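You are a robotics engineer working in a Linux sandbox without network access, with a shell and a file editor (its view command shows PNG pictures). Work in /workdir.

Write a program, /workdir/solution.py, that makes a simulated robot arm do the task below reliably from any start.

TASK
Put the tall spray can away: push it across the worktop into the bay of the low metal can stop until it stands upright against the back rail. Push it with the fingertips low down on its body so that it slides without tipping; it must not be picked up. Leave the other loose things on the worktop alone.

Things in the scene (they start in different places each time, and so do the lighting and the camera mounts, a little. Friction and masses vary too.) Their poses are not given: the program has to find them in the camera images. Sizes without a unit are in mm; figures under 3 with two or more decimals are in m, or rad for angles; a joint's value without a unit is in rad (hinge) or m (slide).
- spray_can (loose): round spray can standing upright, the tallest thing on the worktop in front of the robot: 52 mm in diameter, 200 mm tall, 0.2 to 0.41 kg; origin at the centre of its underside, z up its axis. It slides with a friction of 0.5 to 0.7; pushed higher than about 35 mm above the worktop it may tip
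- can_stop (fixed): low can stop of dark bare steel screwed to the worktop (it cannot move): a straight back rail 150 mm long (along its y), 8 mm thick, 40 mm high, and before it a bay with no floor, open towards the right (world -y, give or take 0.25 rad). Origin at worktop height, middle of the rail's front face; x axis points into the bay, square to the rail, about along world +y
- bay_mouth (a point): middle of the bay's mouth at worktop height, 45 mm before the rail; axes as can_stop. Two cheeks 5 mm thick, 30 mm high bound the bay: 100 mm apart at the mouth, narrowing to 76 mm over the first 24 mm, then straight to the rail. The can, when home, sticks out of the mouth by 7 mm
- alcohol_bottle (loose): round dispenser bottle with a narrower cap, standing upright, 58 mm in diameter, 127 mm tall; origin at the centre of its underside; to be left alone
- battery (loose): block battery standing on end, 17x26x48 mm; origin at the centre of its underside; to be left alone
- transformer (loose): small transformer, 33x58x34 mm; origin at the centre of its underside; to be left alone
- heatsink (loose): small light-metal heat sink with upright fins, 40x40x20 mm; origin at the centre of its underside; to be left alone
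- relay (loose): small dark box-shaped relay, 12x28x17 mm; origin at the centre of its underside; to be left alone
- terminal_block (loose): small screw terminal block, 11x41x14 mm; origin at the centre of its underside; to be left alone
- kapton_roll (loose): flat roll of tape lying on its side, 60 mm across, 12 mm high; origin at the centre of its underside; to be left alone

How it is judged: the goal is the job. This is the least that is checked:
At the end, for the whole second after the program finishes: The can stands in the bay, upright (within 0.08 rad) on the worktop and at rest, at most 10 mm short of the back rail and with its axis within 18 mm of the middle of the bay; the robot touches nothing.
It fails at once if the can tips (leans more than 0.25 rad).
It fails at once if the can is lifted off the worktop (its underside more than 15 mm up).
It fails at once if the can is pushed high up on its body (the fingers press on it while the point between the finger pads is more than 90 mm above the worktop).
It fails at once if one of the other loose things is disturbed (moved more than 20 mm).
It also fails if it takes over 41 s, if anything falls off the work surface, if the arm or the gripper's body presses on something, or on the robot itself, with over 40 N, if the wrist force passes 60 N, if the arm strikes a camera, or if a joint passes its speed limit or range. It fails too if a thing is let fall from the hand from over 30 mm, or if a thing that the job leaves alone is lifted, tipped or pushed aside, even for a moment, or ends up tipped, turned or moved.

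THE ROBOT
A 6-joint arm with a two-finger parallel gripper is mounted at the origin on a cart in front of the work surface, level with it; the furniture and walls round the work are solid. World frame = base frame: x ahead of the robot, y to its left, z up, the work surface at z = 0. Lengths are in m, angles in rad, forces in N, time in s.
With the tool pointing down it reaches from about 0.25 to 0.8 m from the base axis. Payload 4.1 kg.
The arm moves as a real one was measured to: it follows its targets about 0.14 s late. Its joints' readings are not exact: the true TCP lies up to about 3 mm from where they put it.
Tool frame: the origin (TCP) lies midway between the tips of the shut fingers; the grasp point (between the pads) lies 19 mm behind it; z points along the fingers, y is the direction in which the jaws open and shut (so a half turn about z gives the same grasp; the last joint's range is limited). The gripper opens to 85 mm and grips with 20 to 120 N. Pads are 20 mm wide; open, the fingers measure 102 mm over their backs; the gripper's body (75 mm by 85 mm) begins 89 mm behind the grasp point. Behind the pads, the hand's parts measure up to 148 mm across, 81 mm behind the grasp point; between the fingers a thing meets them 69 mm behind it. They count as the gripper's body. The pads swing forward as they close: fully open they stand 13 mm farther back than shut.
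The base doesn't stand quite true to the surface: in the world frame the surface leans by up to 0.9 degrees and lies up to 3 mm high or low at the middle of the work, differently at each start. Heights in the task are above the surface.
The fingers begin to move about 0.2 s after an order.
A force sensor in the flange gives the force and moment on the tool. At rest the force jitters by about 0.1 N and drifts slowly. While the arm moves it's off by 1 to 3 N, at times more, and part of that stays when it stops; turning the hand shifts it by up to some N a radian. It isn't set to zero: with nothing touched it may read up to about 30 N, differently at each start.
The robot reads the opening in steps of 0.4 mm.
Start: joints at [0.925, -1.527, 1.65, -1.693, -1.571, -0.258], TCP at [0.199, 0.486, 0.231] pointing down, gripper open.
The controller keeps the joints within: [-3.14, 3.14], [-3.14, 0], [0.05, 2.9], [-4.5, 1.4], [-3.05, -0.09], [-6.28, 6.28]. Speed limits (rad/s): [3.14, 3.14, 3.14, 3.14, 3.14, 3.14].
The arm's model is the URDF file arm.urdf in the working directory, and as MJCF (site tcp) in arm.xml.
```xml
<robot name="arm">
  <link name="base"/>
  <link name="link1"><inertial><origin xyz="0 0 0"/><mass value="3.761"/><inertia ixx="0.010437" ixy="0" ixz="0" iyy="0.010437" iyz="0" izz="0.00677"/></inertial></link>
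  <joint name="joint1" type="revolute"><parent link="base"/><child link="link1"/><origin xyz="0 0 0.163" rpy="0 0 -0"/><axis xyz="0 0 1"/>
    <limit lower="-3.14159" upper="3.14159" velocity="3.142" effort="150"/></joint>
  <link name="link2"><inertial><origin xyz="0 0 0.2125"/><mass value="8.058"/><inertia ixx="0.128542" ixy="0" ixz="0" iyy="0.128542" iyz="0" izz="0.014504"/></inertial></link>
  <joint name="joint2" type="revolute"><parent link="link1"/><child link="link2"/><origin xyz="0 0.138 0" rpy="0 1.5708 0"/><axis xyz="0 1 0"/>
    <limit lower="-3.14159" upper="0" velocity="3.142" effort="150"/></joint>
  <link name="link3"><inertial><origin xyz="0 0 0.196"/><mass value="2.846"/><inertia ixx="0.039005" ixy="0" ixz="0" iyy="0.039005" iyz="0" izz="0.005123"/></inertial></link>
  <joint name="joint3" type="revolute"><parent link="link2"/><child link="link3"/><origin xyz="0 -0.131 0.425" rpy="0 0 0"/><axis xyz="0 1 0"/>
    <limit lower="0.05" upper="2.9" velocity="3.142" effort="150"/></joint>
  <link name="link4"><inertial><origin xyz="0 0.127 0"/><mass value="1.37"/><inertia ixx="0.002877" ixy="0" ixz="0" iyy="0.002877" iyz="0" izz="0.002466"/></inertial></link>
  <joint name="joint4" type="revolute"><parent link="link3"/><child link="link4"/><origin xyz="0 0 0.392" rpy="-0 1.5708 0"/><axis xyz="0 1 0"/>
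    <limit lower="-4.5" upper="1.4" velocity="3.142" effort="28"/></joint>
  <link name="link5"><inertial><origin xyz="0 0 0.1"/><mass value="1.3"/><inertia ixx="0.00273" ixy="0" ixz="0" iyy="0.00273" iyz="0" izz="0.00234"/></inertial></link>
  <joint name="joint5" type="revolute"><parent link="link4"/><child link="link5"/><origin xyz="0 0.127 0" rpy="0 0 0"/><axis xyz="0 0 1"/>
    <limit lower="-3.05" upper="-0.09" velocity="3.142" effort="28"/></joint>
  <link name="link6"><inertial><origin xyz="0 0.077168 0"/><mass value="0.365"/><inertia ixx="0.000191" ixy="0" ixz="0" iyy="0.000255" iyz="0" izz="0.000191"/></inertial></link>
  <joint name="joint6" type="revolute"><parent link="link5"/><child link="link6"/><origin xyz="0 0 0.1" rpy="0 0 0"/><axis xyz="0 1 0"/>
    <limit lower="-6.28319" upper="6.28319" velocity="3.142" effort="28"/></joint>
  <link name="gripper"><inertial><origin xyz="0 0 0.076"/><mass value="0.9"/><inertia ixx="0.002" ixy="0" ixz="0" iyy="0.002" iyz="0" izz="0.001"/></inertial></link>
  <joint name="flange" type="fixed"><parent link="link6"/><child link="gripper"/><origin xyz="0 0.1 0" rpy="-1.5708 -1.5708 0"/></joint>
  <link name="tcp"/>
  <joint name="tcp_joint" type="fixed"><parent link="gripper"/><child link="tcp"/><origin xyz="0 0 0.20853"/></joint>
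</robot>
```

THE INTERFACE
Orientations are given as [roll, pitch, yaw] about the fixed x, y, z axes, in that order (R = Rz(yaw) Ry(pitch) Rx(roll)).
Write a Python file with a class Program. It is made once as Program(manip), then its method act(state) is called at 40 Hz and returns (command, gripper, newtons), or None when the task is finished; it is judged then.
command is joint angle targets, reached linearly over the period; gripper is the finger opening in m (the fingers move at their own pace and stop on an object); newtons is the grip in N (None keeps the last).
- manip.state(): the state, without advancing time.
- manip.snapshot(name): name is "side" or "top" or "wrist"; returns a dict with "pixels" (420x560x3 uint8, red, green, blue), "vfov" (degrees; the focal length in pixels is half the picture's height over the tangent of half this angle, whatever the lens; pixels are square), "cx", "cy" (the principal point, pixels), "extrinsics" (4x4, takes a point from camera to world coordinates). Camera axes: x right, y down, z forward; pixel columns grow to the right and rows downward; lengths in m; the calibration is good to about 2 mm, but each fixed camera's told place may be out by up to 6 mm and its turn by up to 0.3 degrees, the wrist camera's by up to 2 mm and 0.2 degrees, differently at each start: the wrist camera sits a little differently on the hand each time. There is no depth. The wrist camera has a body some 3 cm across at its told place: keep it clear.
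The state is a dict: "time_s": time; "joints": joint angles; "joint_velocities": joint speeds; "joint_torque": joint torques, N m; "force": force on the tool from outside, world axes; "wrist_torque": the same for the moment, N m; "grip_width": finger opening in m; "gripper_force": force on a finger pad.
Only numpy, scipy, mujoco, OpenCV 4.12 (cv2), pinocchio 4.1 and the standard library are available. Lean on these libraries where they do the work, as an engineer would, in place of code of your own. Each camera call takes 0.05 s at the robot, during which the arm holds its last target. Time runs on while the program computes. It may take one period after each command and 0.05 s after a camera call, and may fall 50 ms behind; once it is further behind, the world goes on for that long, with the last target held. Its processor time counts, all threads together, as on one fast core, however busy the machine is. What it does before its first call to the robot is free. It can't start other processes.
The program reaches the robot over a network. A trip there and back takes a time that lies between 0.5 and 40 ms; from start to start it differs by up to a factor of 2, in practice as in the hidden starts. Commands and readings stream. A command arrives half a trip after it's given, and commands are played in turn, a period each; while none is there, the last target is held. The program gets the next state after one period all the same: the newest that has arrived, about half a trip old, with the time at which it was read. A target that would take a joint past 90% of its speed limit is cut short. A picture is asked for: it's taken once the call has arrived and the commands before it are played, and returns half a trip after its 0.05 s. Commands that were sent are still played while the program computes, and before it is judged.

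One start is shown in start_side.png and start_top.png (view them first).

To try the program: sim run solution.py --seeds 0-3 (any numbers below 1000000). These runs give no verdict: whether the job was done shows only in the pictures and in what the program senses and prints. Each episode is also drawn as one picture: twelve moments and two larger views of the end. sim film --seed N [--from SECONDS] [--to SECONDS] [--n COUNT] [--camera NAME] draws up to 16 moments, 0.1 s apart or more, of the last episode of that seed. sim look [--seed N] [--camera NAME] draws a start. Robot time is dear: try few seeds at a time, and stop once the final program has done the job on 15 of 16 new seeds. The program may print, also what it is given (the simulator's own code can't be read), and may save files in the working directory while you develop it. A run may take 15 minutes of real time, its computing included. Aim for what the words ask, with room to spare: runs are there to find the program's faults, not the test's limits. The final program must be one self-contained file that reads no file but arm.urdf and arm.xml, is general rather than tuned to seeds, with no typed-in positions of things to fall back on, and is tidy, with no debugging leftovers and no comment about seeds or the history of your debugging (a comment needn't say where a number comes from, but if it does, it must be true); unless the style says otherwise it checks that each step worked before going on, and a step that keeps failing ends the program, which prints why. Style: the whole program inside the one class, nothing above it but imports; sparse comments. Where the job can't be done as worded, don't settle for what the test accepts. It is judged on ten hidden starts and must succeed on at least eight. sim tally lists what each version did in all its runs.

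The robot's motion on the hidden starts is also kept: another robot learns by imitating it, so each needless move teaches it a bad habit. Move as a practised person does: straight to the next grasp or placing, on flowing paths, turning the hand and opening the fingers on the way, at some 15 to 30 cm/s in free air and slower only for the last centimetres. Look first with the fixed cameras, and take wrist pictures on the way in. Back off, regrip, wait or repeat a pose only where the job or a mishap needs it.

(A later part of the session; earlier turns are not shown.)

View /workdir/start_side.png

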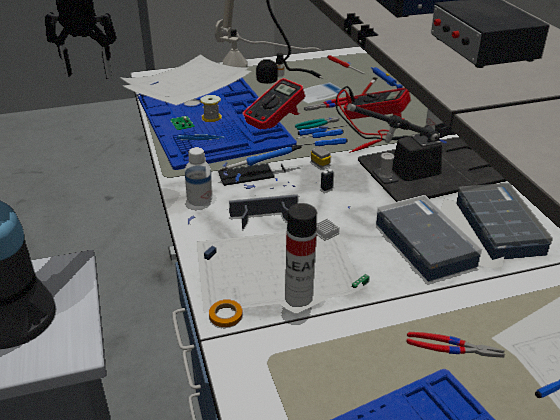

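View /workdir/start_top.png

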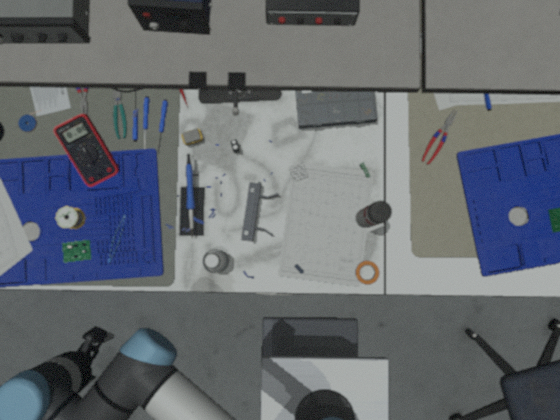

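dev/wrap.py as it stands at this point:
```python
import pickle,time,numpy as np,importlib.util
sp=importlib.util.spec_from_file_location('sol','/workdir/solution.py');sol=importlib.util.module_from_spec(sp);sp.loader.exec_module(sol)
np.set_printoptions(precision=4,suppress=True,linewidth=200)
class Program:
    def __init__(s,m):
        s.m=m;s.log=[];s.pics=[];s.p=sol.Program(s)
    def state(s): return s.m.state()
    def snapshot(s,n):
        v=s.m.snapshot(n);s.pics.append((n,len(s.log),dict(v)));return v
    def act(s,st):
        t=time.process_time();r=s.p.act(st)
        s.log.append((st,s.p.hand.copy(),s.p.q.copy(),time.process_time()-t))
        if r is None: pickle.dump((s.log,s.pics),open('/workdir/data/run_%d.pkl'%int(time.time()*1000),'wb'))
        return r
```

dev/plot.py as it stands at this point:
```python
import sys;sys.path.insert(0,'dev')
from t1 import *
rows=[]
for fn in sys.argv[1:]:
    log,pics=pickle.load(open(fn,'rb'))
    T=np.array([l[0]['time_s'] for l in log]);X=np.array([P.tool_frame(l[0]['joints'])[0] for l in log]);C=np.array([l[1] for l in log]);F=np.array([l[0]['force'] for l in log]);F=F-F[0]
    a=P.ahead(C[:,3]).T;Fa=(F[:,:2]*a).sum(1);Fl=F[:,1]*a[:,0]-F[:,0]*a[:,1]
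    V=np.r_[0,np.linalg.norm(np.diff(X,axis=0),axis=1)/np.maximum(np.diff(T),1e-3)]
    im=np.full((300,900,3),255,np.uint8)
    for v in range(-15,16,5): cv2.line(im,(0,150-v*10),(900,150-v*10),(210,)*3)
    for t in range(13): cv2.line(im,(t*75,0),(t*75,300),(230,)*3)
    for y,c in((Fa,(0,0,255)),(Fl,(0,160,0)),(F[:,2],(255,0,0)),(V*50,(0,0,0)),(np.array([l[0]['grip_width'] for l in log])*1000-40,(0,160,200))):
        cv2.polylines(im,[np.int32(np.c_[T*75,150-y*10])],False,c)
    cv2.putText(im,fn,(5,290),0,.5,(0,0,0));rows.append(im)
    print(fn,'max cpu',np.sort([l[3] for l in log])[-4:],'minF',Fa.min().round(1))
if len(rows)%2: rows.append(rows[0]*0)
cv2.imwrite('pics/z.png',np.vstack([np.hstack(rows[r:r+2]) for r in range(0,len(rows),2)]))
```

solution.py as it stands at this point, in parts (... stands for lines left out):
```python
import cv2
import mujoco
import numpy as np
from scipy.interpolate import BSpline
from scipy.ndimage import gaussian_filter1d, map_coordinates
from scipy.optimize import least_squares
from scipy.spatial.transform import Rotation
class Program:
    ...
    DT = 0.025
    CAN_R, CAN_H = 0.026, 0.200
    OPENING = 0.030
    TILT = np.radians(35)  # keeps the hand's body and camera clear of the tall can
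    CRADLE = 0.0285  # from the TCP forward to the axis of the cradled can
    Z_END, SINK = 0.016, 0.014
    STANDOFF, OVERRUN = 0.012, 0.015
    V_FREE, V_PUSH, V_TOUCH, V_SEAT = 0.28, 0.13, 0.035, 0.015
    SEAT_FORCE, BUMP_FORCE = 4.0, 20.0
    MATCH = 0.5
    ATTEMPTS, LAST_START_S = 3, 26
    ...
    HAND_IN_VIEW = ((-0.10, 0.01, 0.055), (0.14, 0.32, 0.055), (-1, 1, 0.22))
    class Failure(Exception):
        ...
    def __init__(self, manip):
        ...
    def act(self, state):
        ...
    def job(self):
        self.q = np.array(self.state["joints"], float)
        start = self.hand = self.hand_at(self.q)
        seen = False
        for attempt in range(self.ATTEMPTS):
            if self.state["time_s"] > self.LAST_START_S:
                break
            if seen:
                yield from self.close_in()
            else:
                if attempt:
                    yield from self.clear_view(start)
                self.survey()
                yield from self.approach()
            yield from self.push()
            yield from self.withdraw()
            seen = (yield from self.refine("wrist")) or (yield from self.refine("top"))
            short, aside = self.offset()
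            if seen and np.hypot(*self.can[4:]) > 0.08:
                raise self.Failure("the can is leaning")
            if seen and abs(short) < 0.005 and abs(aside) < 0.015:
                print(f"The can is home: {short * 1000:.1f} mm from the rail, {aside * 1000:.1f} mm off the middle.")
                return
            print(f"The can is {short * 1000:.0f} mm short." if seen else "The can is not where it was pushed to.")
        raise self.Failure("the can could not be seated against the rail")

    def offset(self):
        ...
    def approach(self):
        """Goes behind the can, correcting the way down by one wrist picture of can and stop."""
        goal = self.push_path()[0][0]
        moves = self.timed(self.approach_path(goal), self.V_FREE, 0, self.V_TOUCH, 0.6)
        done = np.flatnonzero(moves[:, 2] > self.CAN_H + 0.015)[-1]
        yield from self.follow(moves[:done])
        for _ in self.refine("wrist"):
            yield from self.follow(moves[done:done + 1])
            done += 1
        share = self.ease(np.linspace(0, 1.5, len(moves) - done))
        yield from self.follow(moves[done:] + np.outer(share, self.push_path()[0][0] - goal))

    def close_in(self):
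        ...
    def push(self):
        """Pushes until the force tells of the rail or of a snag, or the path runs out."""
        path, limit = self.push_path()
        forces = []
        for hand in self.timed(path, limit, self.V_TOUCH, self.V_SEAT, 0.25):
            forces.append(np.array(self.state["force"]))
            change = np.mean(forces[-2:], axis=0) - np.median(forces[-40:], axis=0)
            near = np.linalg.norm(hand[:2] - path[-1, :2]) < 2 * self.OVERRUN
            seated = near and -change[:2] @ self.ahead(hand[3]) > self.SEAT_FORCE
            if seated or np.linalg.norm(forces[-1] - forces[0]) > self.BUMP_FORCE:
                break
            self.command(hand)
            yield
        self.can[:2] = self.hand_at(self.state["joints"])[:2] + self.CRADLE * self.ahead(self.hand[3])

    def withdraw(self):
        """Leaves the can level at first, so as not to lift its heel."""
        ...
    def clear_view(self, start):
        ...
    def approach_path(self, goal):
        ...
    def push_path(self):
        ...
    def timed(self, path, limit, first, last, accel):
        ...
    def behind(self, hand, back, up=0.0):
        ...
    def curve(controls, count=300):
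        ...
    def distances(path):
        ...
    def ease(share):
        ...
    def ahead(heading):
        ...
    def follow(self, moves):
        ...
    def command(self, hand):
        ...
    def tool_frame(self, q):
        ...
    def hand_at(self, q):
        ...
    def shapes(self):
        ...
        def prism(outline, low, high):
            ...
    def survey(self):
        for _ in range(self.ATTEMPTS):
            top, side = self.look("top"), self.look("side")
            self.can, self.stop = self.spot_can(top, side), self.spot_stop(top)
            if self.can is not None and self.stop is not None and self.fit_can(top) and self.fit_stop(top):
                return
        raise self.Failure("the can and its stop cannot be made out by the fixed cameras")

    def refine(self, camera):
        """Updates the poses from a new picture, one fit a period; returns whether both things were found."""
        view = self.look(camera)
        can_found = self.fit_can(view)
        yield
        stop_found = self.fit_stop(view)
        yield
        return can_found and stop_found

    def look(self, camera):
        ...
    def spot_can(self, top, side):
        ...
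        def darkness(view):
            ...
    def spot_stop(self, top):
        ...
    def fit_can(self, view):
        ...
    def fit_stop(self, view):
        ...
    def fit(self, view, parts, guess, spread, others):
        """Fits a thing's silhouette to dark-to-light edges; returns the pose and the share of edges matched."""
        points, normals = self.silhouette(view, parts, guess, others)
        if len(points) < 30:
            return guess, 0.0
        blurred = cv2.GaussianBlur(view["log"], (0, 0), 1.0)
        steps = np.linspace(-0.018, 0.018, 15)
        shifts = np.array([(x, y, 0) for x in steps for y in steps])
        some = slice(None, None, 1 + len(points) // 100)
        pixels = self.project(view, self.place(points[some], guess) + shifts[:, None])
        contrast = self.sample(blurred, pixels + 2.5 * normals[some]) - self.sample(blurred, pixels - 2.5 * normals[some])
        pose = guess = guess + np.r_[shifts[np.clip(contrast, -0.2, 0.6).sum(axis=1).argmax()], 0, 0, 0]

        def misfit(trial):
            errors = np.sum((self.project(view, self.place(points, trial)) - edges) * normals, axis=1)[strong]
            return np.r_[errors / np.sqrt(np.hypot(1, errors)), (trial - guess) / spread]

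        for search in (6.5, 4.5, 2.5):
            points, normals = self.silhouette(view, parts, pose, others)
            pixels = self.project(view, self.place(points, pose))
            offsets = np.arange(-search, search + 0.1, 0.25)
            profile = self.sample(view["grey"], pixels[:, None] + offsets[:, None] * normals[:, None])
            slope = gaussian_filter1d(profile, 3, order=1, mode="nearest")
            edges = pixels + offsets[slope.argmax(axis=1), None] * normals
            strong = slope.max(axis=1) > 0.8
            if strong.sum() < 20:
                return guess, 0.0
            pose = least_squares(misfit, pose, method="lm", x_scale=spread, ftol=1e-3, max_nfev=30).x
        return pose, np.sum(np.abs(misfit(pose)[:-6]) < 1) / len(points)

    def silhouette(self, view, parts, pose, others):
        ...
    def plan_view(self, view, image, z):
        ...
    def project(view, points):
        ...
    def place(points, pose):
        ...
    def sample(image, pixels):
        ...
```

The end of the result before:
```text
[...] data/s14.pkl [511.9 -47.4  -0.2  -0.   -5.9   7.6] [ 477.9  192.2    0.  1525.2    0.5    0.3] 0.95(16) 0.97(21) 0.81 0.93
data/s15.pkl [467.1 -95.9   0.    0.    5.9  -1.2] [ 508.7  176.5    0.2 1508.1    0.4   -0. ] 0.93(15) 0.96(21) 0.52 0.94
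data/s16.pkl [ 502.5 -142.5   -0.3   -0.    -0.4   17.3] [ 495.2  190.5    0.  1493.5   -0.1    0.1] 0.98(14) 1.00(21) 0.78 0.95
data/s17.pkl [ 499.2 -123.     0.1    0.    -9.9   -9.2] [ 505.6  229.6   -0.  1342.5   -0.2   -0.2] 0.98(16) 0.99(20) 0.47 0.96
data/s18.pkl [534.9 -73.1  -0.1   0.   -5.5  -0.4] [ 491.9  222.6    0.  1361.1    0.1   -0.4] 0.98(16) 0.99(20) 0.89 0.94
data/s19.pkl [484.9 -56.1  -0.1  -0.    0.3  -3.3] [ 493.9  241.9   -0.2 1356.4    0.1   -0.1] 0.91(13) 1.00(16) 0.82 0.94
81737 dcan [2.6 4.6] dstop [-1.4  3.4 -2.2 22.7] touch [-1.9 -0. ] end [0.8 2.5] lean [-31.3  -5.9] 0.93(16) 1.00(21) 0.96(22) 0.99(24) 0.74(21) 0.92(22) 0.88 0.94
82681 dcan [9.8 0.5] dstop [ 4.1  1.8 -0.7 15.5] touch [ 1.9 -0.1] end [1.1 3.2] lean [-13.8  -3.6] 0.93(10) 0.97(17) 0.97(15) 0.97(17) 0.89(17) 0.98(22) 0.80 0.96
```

```bash
cd /workdir; sim run dev/wrap.py --seeds 20-25 | grep -v drawn; mkdir -p data/c; mv data/run_* data/c; python dev/plot.py data/c/*; python dev/replay.py data/c/*
```

View /workdir/pics/z.png

View /workdir/pics/r.png

```text
seed 20: ran (10.31 s)
  peaks (forces smoothed over 0.04 s; joint_speed as a share of its limit): {'wrist_N': 11.05, 'joint_speed': 0.42}
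  printed:
    The can is home: -0.1 mm from the rail, 3.6 mm off the middle.
seed 21: ran (9.53 s)
  peaks (forces smoothed over 0.04 s; joint_speed as a share of its limit): {'wrist_N': 8.69, 'joint_speed': 0.42}
  printed:
    The can is home: 1.0 mm from the rail, 2.0 mm off the middle.
seed 22: ran (8.96 s)
  peaks (forces smoothed over 0.04 s; joint_speed as a share of its limit): {'wrist_N': 9.67, 'joint_speed': 0.42}
  printed:
    The can is home: 1.7 mm from the rail, 1.8 mm off the middle.
seed 23: ran (9.51 s)
  peaks (forces smoothed over 0.04 s; joint_speed as a share of its limit): {'wrist_N': 13.4, 'joint_speed': 0.41}
  printed:
    The can is home: 0.5 mm from the rail, 0.6 mm off the middle.
seed 24: ran (9.41 s)
  peaks (forces smoothed over 0.04 s; joint_speed as a share of its limit): {'wrist_N': 12.11, 'joint_speed': 0.42}
  printed:
    The can is home: 0.9 mm from the rail, 4.4 mm off the middle.
seed 25: ran (9.71 s)
  peaks (forces smoothed over 0.04 s; joint_speed as a share of its limit): {'wrist_N': 11.35, 'joint_speed': 0.43}
  printed:
    The can is home: 0.2 mm from the rail, 6.4 mm off the middle.
6 run
data/c/run_1799223556849.pkl max cpu [0.0212 0.0215 0.0235 0.1837] minF -10.6
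data/c/run_1799223557074.pkl max cpu [0.0202 0.0231 0.0247 0.1607] minF -13.4
data/c/run_1799223557103.pkl max cpu [0.021  0.0237 0.0254 0.1871] minF -8.7
data/c/run_1799223557607.pkl max cpu [0.0209 0.0215 0.0239 0.1857] minF -14.1
data/c/run_1799223578315.pkl max cpu [0.0219 0.0243 0.0256 0.1486] minF -14.3
data/c/run_1799223580272.pkl max cpu [0.0229 0.0243 0.0244 0.1412] minF -11.4
56849 dcan [2.  0.6] dstop [ 0.9  4.  -2.7 13.2] touch [ 0.6 -0.1] end [1.7 1.8] lean [6.2 8.8] 0.91(14) 1.00(17) 0.98(16) 1.00(21) 0.97(16) 0.98(21) 0.70 0.95
57074 dcan [4.3 3.1] dstop [-1.2  3.5 -0.2 14.6] touch [-0.6 -0.1] end [0.5 0.6] lean [-20.4   9.4] 0.91(16) 0.98(18) 0.94(16) 0.98(20) 0.83(19) 0.97(21) 0.86 0.87
57103 dcan [-1.8 -1.8] dstop [-4.7 -3.7 -0.1  6. ] touch [ 2.7 -0.1] end [1. 2.] lean [-5.  -8.7] 0.98(14) 0.99(17) 0.96(16) 0.99(18) 0.92(17) 0.98(19) 0.81 0.94
57607 dcan [4.  4.3] dstop [-0.7  5.4 -1.2 17.4] touch [-0.8 -0.2] end [0.  3.6] lean [-15.4   2. ] 0.93(14) 0.99(19) 0.85(17) 0.94(18) 0.61(16) 0.98(19) 0.36 0.92
78315 dcan [ 6.1 -5.6] dstop [ 3.1 -3.7 -1.  21.1] touch [ 3.2 -0.1] end [0.9 4.4] lean [-25.6 -10. ] 0.98(14) 0.98(18) 0.99(16) 0.96(18) 0.97(17) 0.93(20) 0.51 0.96
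80272 dcan [ 1.  -0.5] dstop [ 2.9  4.1 -1.3 -1.6] touch [ 0.9 -0.1] end [0.2 6.3] lean [19.5 -4.1] 0.77(14) 0.94(18) 0.95(15) 0.99(18) 0.67(15) 0.93(18) 0.46 0.85
```

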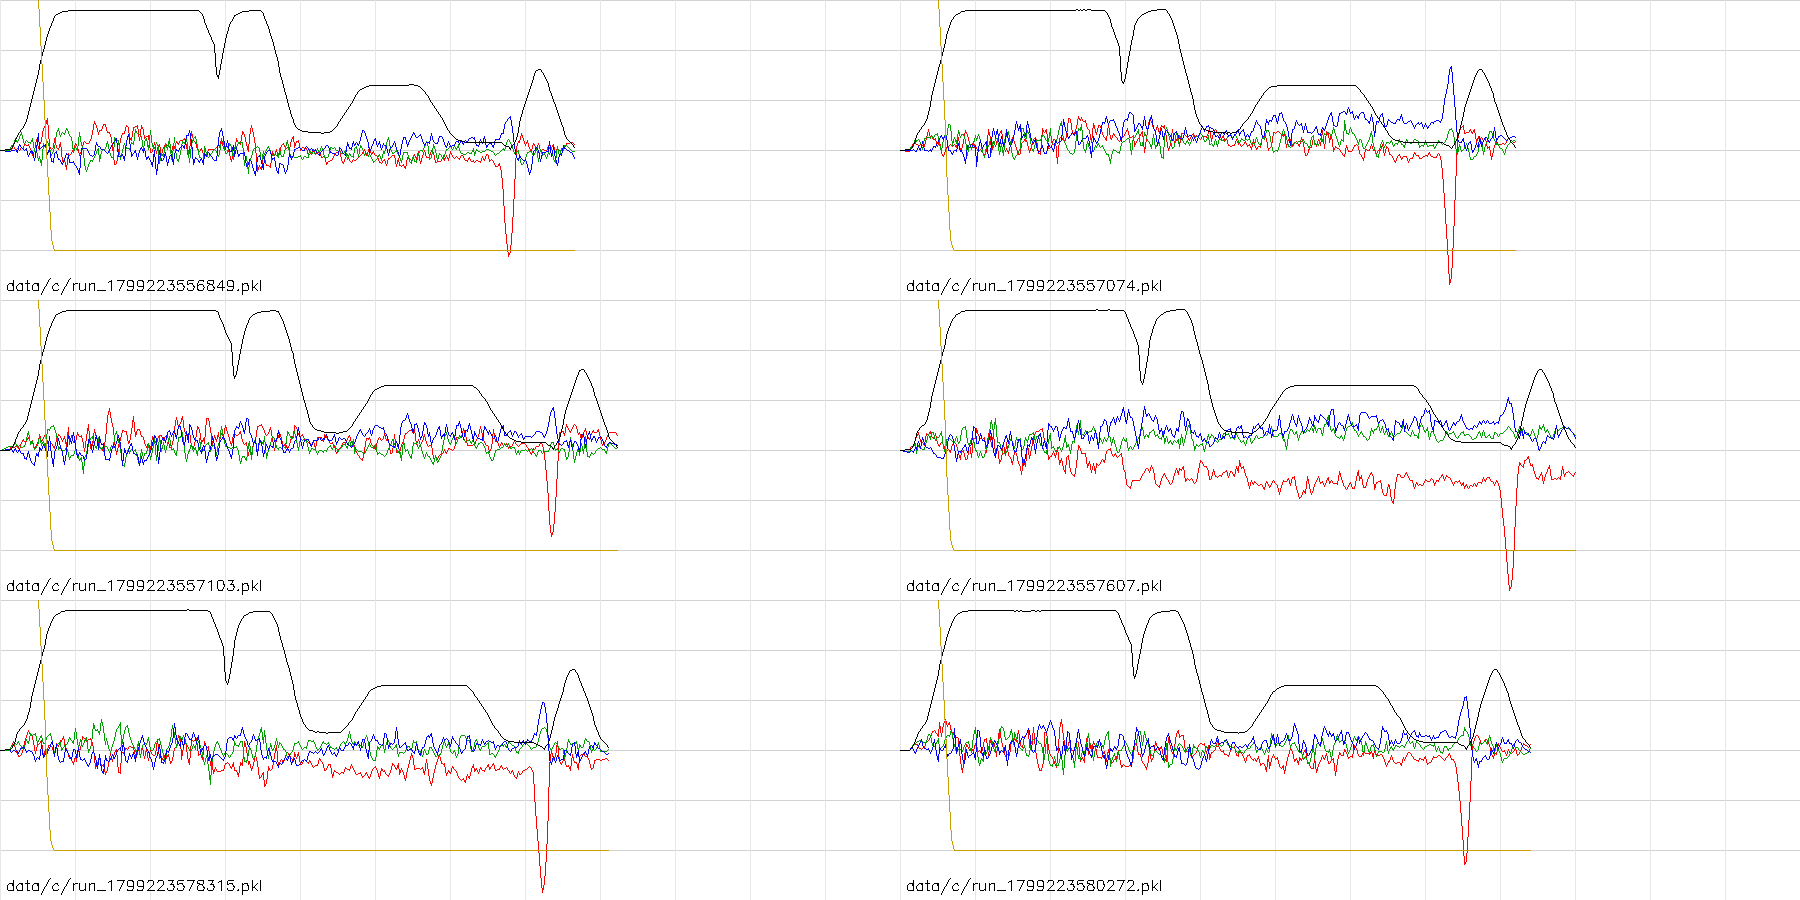

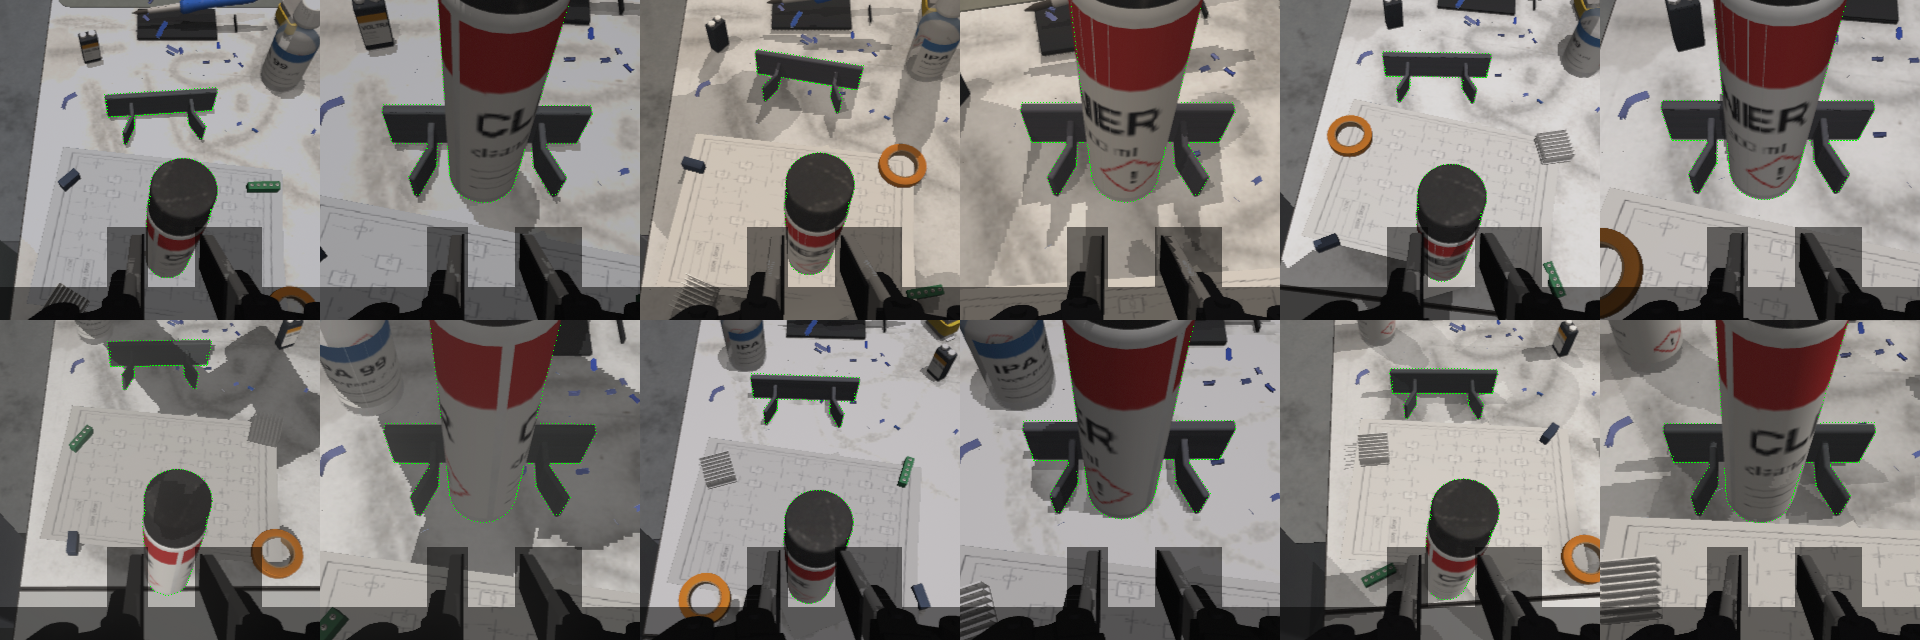

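```bash
cd /workdir; python - <<'E'
s=open('solution.py').read()
def rep(a,b):
    global s
    assert s.count(a)==1,a
    s=s.replace(a,b)
rep("            yield from self.push()\n","            seated = yield from self.push()\n")
rep("if seen and abs(short) < 0.005 and abs(aside) < 0.015:","if seated and seen and abs(short) < 0.007 and abs(aside) < 0.015:")
rep('''print(f"The can is {short * 1000:.0f} mm short." if seen else "The can is not where it was pushed to.")''',
'''print(f"Not seated: the can is {short * 1000:.0f} mm short." if seen else "Lost sight of the can.")''')
rep('''"""Pushes until the force tells of the rail or of a snag, or the path runs out."""''','''"""Pushes until the rail or a snag is felt, or the path runs out; returns whether it was the rail."""''')
rep("self.CRADLE * self.ahead(self.hand[3])\n\n    def withdraw","self.CRADLE * self.ahead(self.hand[3])\n        return seated\n\n    def withdraw")
rep('''        for _ in self.refine("wrist"):
''','''        for found in self.refine("wrist"):
            if not found:
                print("The wrist picture is unclear: keeping the fixed cameras' pose.")
''')
rep('''        can_found = self.fit_can(view)
        yield
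        stop_found = self.fit_stop(view)
        yield
''','''        can_found = self.fit_can(view)
        yield can_found
        stop_found = self.fit_stop(view)
        yield stop_found
''')
rep('''            self.can, self.stop = self.spot_can(top, side), self.spot_stop(top)
''','''            self.can = self.spot_can(top, side)
            if self.stop is None:
                self.stop = self.spot_stop(top)
''')
rep('''        contrast = self.sample(blurred, pixels + 2.5 * normals[some]) - self.sample(blurred, pixels - 2.5 * normals[some])
''','''        across = 2.5 * normals[some]
        contrast = self.sample(blurred, pixels + across) - self.sample(blurred, pixels - across)
''')
open('solution.py','w').write(s)
E
cat > dev/fault.py <<'E'
import numpy as np,importlib.util
sp=importlib.util.spec_from_file_location('sol','/workdir/solution.py');sol=importlib.util.module_from_spec(sp);sp.loader.exec_module(sol)
class Program(sol.Program):
    n=0
    # 1st push: cut short and can "lost"; 2nd push: cut 18 mm short; 3rd: normal
    def push_path(s):
        p,l=super().push_path()
        if s.cut:
            k=np.linalg.norm(p[:,:2]-p[-1,:2],axis=1)>s.cut;return p[k],l[k]
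        return p,l
    cut=0
    def push(s):
        s.n+=1;s.cut={1:.13,2:.033}.get(s.n,0)
        r=yield from super().push();s.cut=0;s.blind=s.n==1
        return r
    blind=False
    def refine(s,c):
        r=yield from super().refine(c)
        print(round(s.state['time_s'],1),c,r,np.round(s.offset(),4))
        if s.blind:
            s.blind=c!='top';return False
        return r
E
sim run dev/fault.py --seeds 26
```

```text
seed 26: ran (21.19 s)
  peaks (forces smoothed over 0.04 s; joint_speed as a share of its limit): {'wrist_N': 10.32, 'joint_speed': 0.42}
  printed:
    3.1 wrist True [0.2299 0.0028]
    6.6 wrist True [0.1244 0.0038]
    6.7 top True [0.1227 0.0028]
    Lost sight of the can.
    13.1 wrist True [0.119  0.0025]
    16.6 wrist True [0.0282 0.0017]
    Not seated: the can is 28 mm short.
    19.9 wrist True [0.0017 0.0031]
    The can is home: 1.7 mm from the rail, 3.1 mm off the middle.
seed 26 drawn, picture: /workdir/pics/film_31_26.png
1 run
```

View /workdir/pics/film_31_26.png

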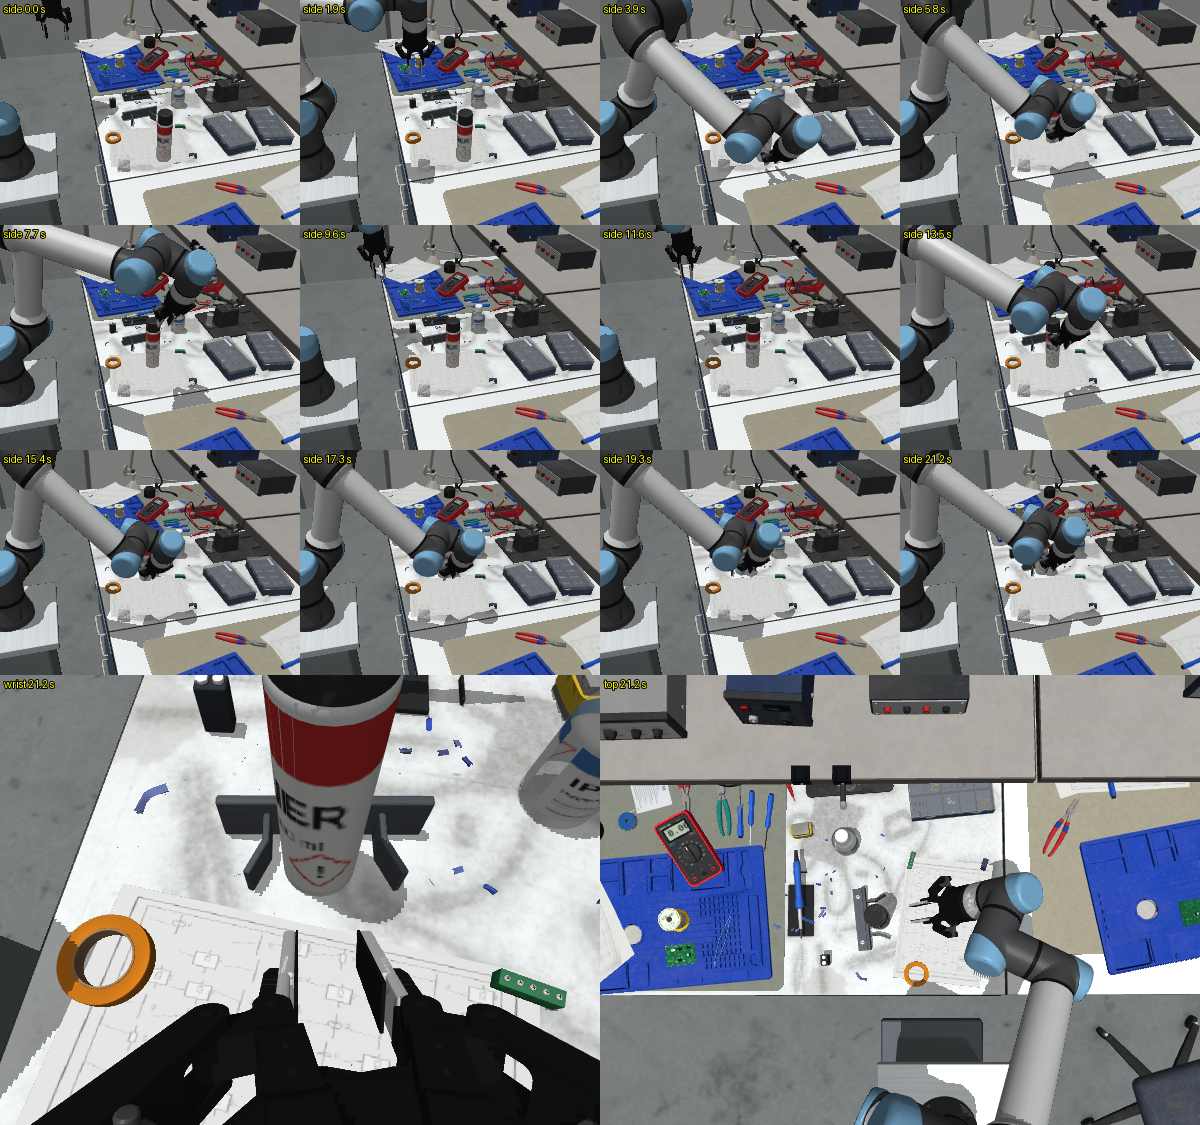

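```bash
cd /workdir; sim run solution.py --seeds 100-107; sim film --seed 100 --camera top --n 2
```

```text
seed 100: ran (10.01 s)
  peaks (forces smoothed over 0.04 s; joint_speed as a share of its limit): {'wrist_N': 11.63, 'joint_speed': 0.41}
  printed:
    The can is home: 1.8 mm from the rail, 1.3 mm off the middle.
seed 101: ran (9.32 s, 0.07 s of it while the program computed)
  peaks (forces smoothed over 0.04 s; joint_speed as a share of its limit): {'wrist_N': 10.46, 'joint_speed': 0.38}
  printed:
    The can is home: 1.4 mm from the rail, 2.2 mm off the middle.
seed 102: ran (9.9 s, 0.09 s of it while the program computed)
  peaks (forces smoothed over 0.04 s; joint_speed as a share of its limit): {'wrist_N': 11.32, 'joint_speed': 0.42}
  printed:
    The can is home: 2.0 mm from the rail, 3.6 mm off the middle.
seed 103: ran (9.73 s)
  peaks (forces smoothed over 0.04 s; joint_speed as a share of its limit): {'wrist_N': 12.25, 'joint_speed': 0.42}
  printed:
    The can is home: 1.9 mm from the rail, 1.2 mm off the middle.
seed 104: ran (9.57 s, 0.07 s of it while the program computed)
  peaks (forces smoothed over 0.04 s; joint_speed as a share of its limit): {'wrist_N': 11.66, 'joint_speed': 0.41}
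  printed:
    The can is home: 1.7 mm from the rail, 2.8 mm off the middle.
seed 105: ran (10.21 s)
  peaks (forces smoothed over 0.04 s; joint_speed as a share of its limit): {'wrist_N': 10.29, 'joint_speed': 0.4}
  printed:
    The can is home: 1.3 mm from the rail, 1.8 mm off the middle.
seed 106: ran (9.98 s, 0.05 s of it while the program computed)
  peaks (forces smoothed over 0.04 s; joint_speed as a share of its limit): {'wrist_N': 11.93, 'joint_speed': 0.39}
  printed:
    The can is home: 2.0 mm from the rail, 2.6 mm off the middle.
seed 107: ran (10.11 s)
  peaks (forces smoothed over 0.04 s; joint_speed as a share of its limit): {'wrist_N': 8.57, 'joint_speed': 0.4}
  printed:
    The can is home: 1.6 mm from the rail, 3.3 mm off the middle.
seed 100 drawn, picture: /workdir/pics/film_39_100.png
seed 101 drawn, picture: /workdir/pics/film_39_101.png
seed 102 drawn, picture: /workdir/pics/film_39_102.png
seed 103 drawn, picture: /workdir/pics/film_39_103.png
seed 104 drawn, picture: /workdir/pics/film_39_104.png
seed 105 drawn, picture: /workdir/pics/film_39_105.png
seed 106 drawn, picture: /workdir/pics/film_39_106.png
seed 107 drawn, picture: /workdir/pics/film_39_107.png
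8 run
picture: /workdir/pics/part_1_100.png
```

```bash
cd /workdir; sim run solution.py --seeds 108-115
```

View /workdir/pics/part_1_100.png

```text
seed 108: ran (10.83 s)
  peaks (forces smoothed over 0.04 s; joint_speed as a share of its limit): {'wrist_N': 10.43, 'joint_speed': 0.4}
  printed:
    The can is home: 1.2 mm from the rail, 2.9 mm off the middle.
seed 109: ran (10.41 s)
  peaks (forces smoothed over 0.04 s; joint_speed as a share of its limit): {'wrist_N': 10.72, 'joint_speed': 0.41}
  printed:
    The can is home: 0.4 mm from the rail, 1.1 mm off the middle.
seed 110: ran (9.26 s)
  peaks (forces smoothed over 0.04 s; joint_speed as a share of its limit): {'wrist_N': 9.83, 'joint_speed': 0.4}
  printed:
    The can is home: 1.9 mm from the rail, 2.3 mm off the middle.
seed 111: ran (9.96 s)
  peaks (forces smoothed over 0.04 s; joint_speed as a share of its limit): {'wrist_N': 9.62, 'joint_speed': 0.42}
  printed:
    The can is home: 0.3 mm from the rail, 2.5 mm off the middle.
seed 112: ran (10.41 s)
  peaks (forces smoothed over 0.04 s; joint_speed as a share of its limit): {'wrist_N': 9.2, 'joint_speed': 0.4}
  printed:
    The can is home: 1.8 mm from the rail, 2.5 mm off the middle.
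seed 113: ran (8.71 s)
  peaks (forces smoothed over 0.04 s; joint_speed as a share of its limit): {'wrist_N': 10.75, 'joint_speed': 0.43}
  printed:
    The can is home: 1.0 mm from the rail, 0.3 mm off the middle.
seed 114: ran (9.43 s)
  peaks (forces smoothed over 0.04 s; joint_speed as a share of its limit): {'wrist_N': 11.03, 'joint_speed': 0.41}
  printed:
    The can is home: 2.1 mm from the rail, 2.4 mm off the middle.
seed 115: ran (8.93 s)
  peaks (forces smoothed over 0.04 s; joint_speed as a share of its limit): {'wrist_N': 10.39, 'joint_speed': 0.43}
  printed:
    The can is home: 1.5 mm from the rail, 3.0 mm off the middle.
seed 108 drawn, picture: /workdir/pics/film_47_108.png
seed 109 drawn, picture: /workdir/pics/film_47_109.png
seed 110 drawn, picture: /workdir/pics/film_47_110.png
seed 111 drawn, picture: /workdir/pics/film_47_111.png
seed 112 drawn, picture: /workdir/pics/film_47_112.png
seed 113 drawn, picture: /workdir/pics/film_47_113.png
seed 114 drawn, picture: /workdir/pics/film_47_114.png
seed 115 drawn, picture: /workdir/pics/film_47_115.png
8 run
```

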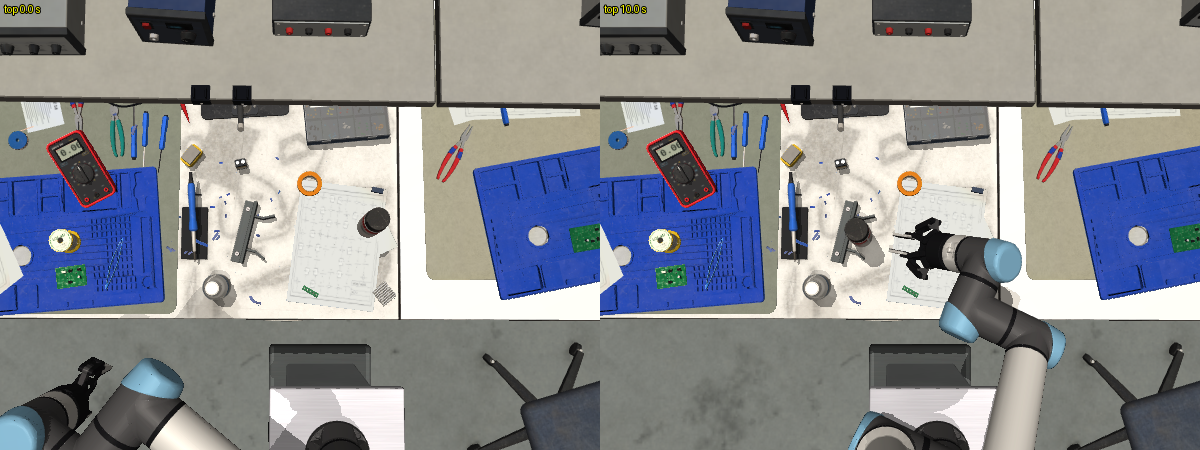

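```bash
cd /workdir; cat > dev/ov.py <<'E'
import subprocess,cv2,numpy as np
ims=[]
for s in range(100,116):
    row=[]
    for cam,sl in(('top',np.s_[130:330,170:420]),('side',np.s_[130:380,170:440])):
        f=subprocess.run(f'sim film --seed {s} --camera {cam} --n 2',shell=True,capture_output=True,text=True).stdout.split()[-1]
        g=cv2.imread(f,0);a,b=g[:,:600][sl],g[:,600:][sl]
        row.append(cv2.resize(np.dstack([b,b,a]),(int(a.shape[1]*260/a.shape[0]),260),interpolation=cv2.INTER_CUBIC))
    im=np.hstack(row);cv2.putText(im,str(s),(3,15),0,.5,(0,255,0));ims.append(im)
ims+=[ims[0]*0]*2
cv2.imwrite('pics/z.png',np.vstack([np.hstack(ims[r:r+3]) for r in range(0,18,3)]))
E
python dev/ov.py; sim tally; grep -nE "seed|debug|open\(" solution.py; awk 'length>120' solution.py
```

View /workdir/pics/z.png

```text
version 1, dev/cap.py: 20 runs, on seeds 0-19; peak wrist force 0 N, highest fall 0 mm, largest shift of a thing to be left alone 0 mm
version 2, dev/wrap.py: 10 runs, on seeds 3-4,20-25; peak wrist force 13 N, highest fall 0 mm, largest shift of a thing to be left alone 0 mm
version 3, dev/fault.py: 1 runs, on seeds 26; peak wrist force 10 N, highest fall 0 mm, largest shift of a thing to be left alone 0 mm
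version 4, solution.py as it stands: 16 runs, on seeds 100-115; peak wrist force 12 N, highest fall 0 mm, largest shift of a thing to be left alone 0 mm
```

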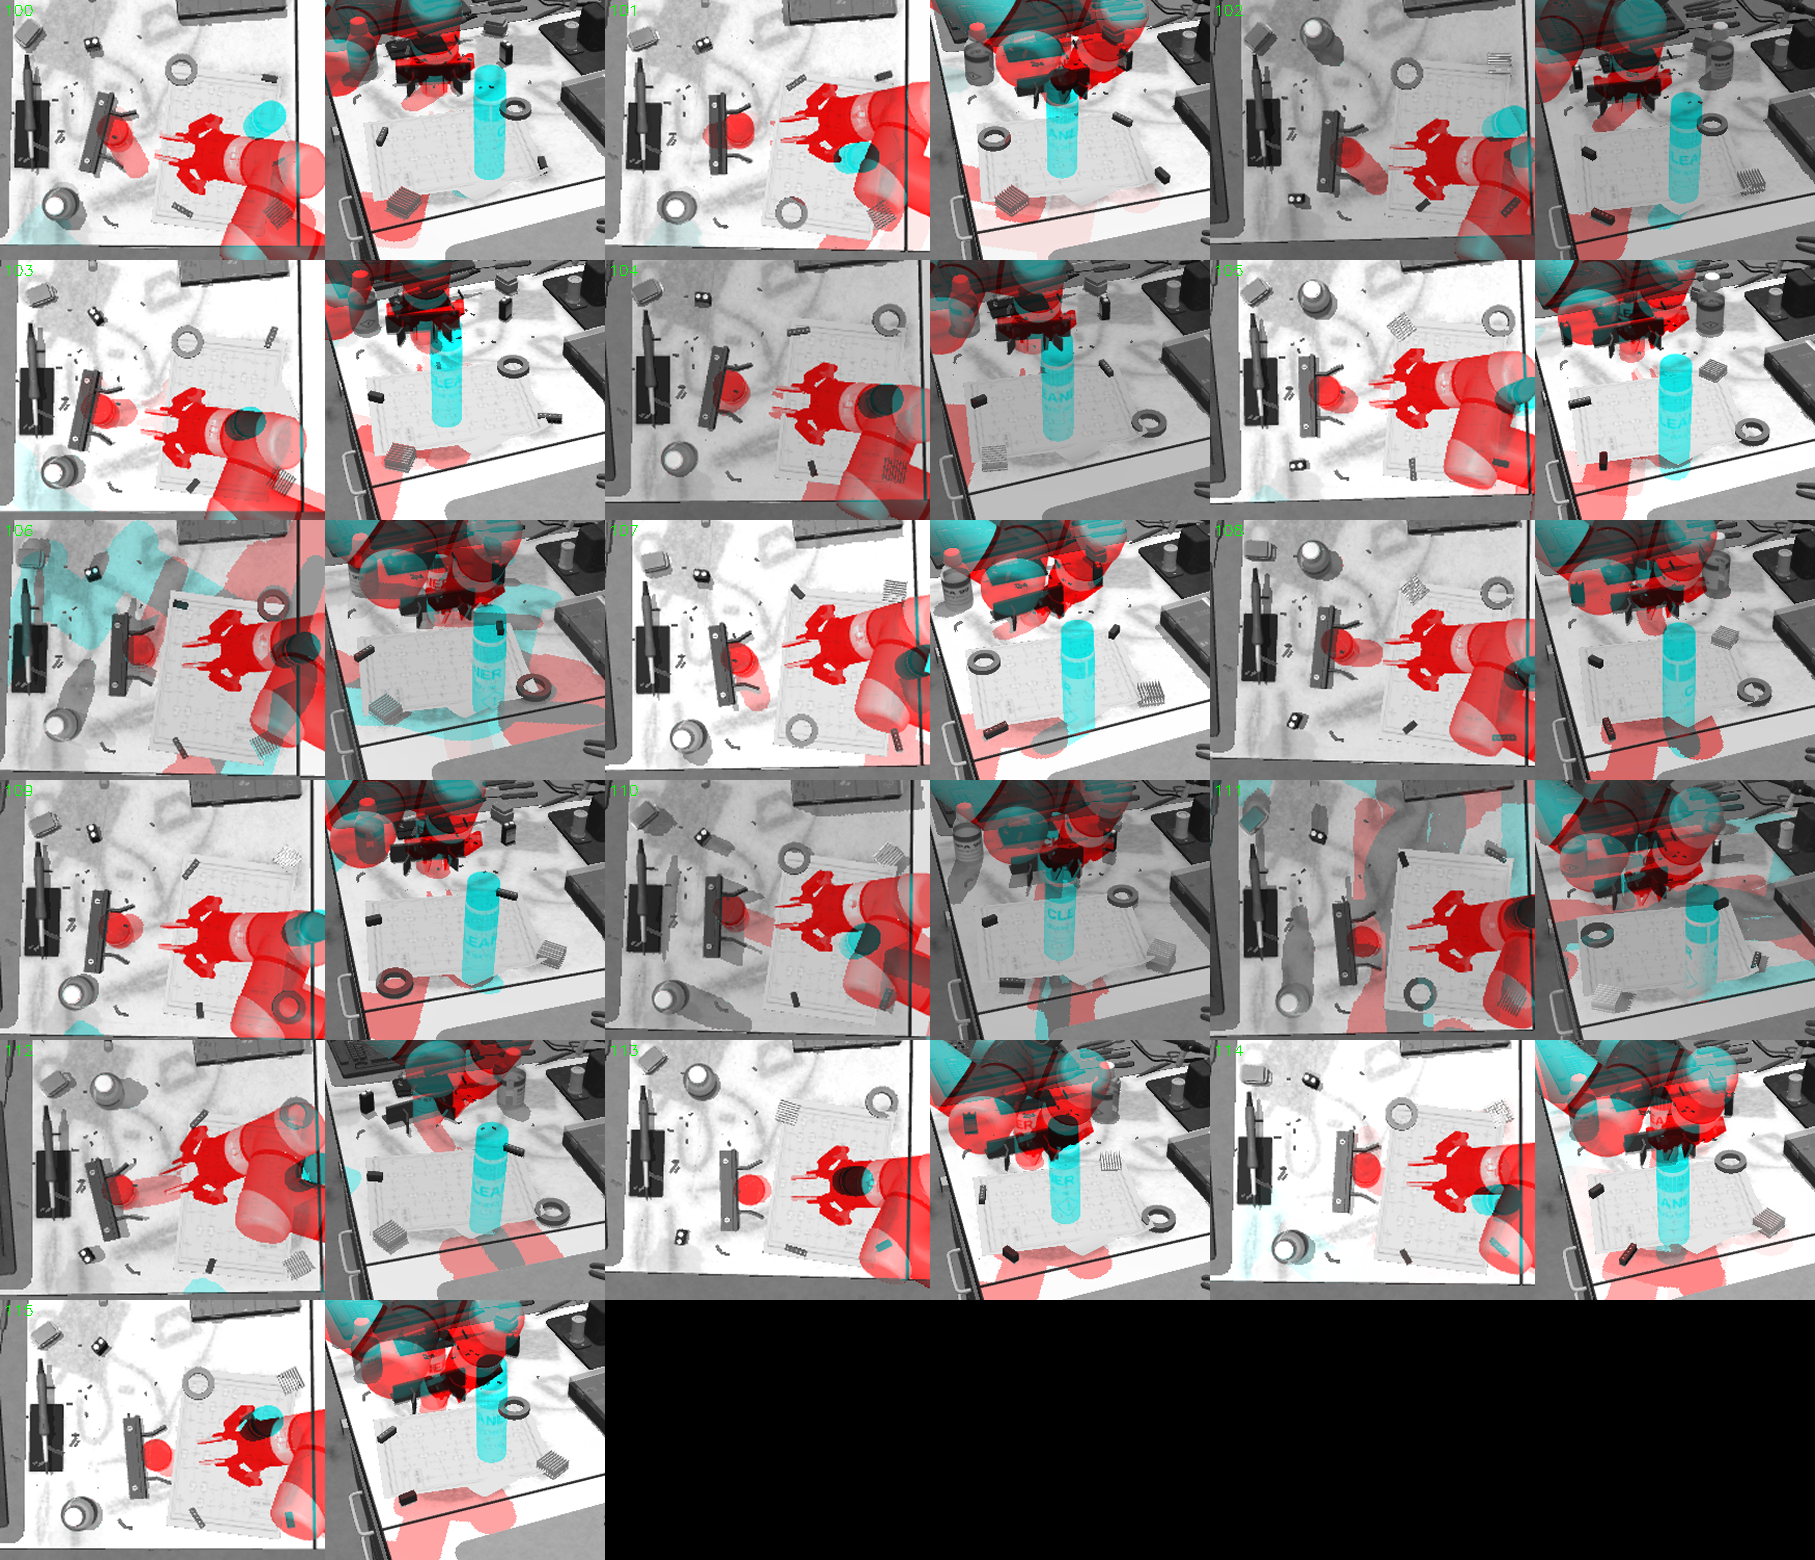

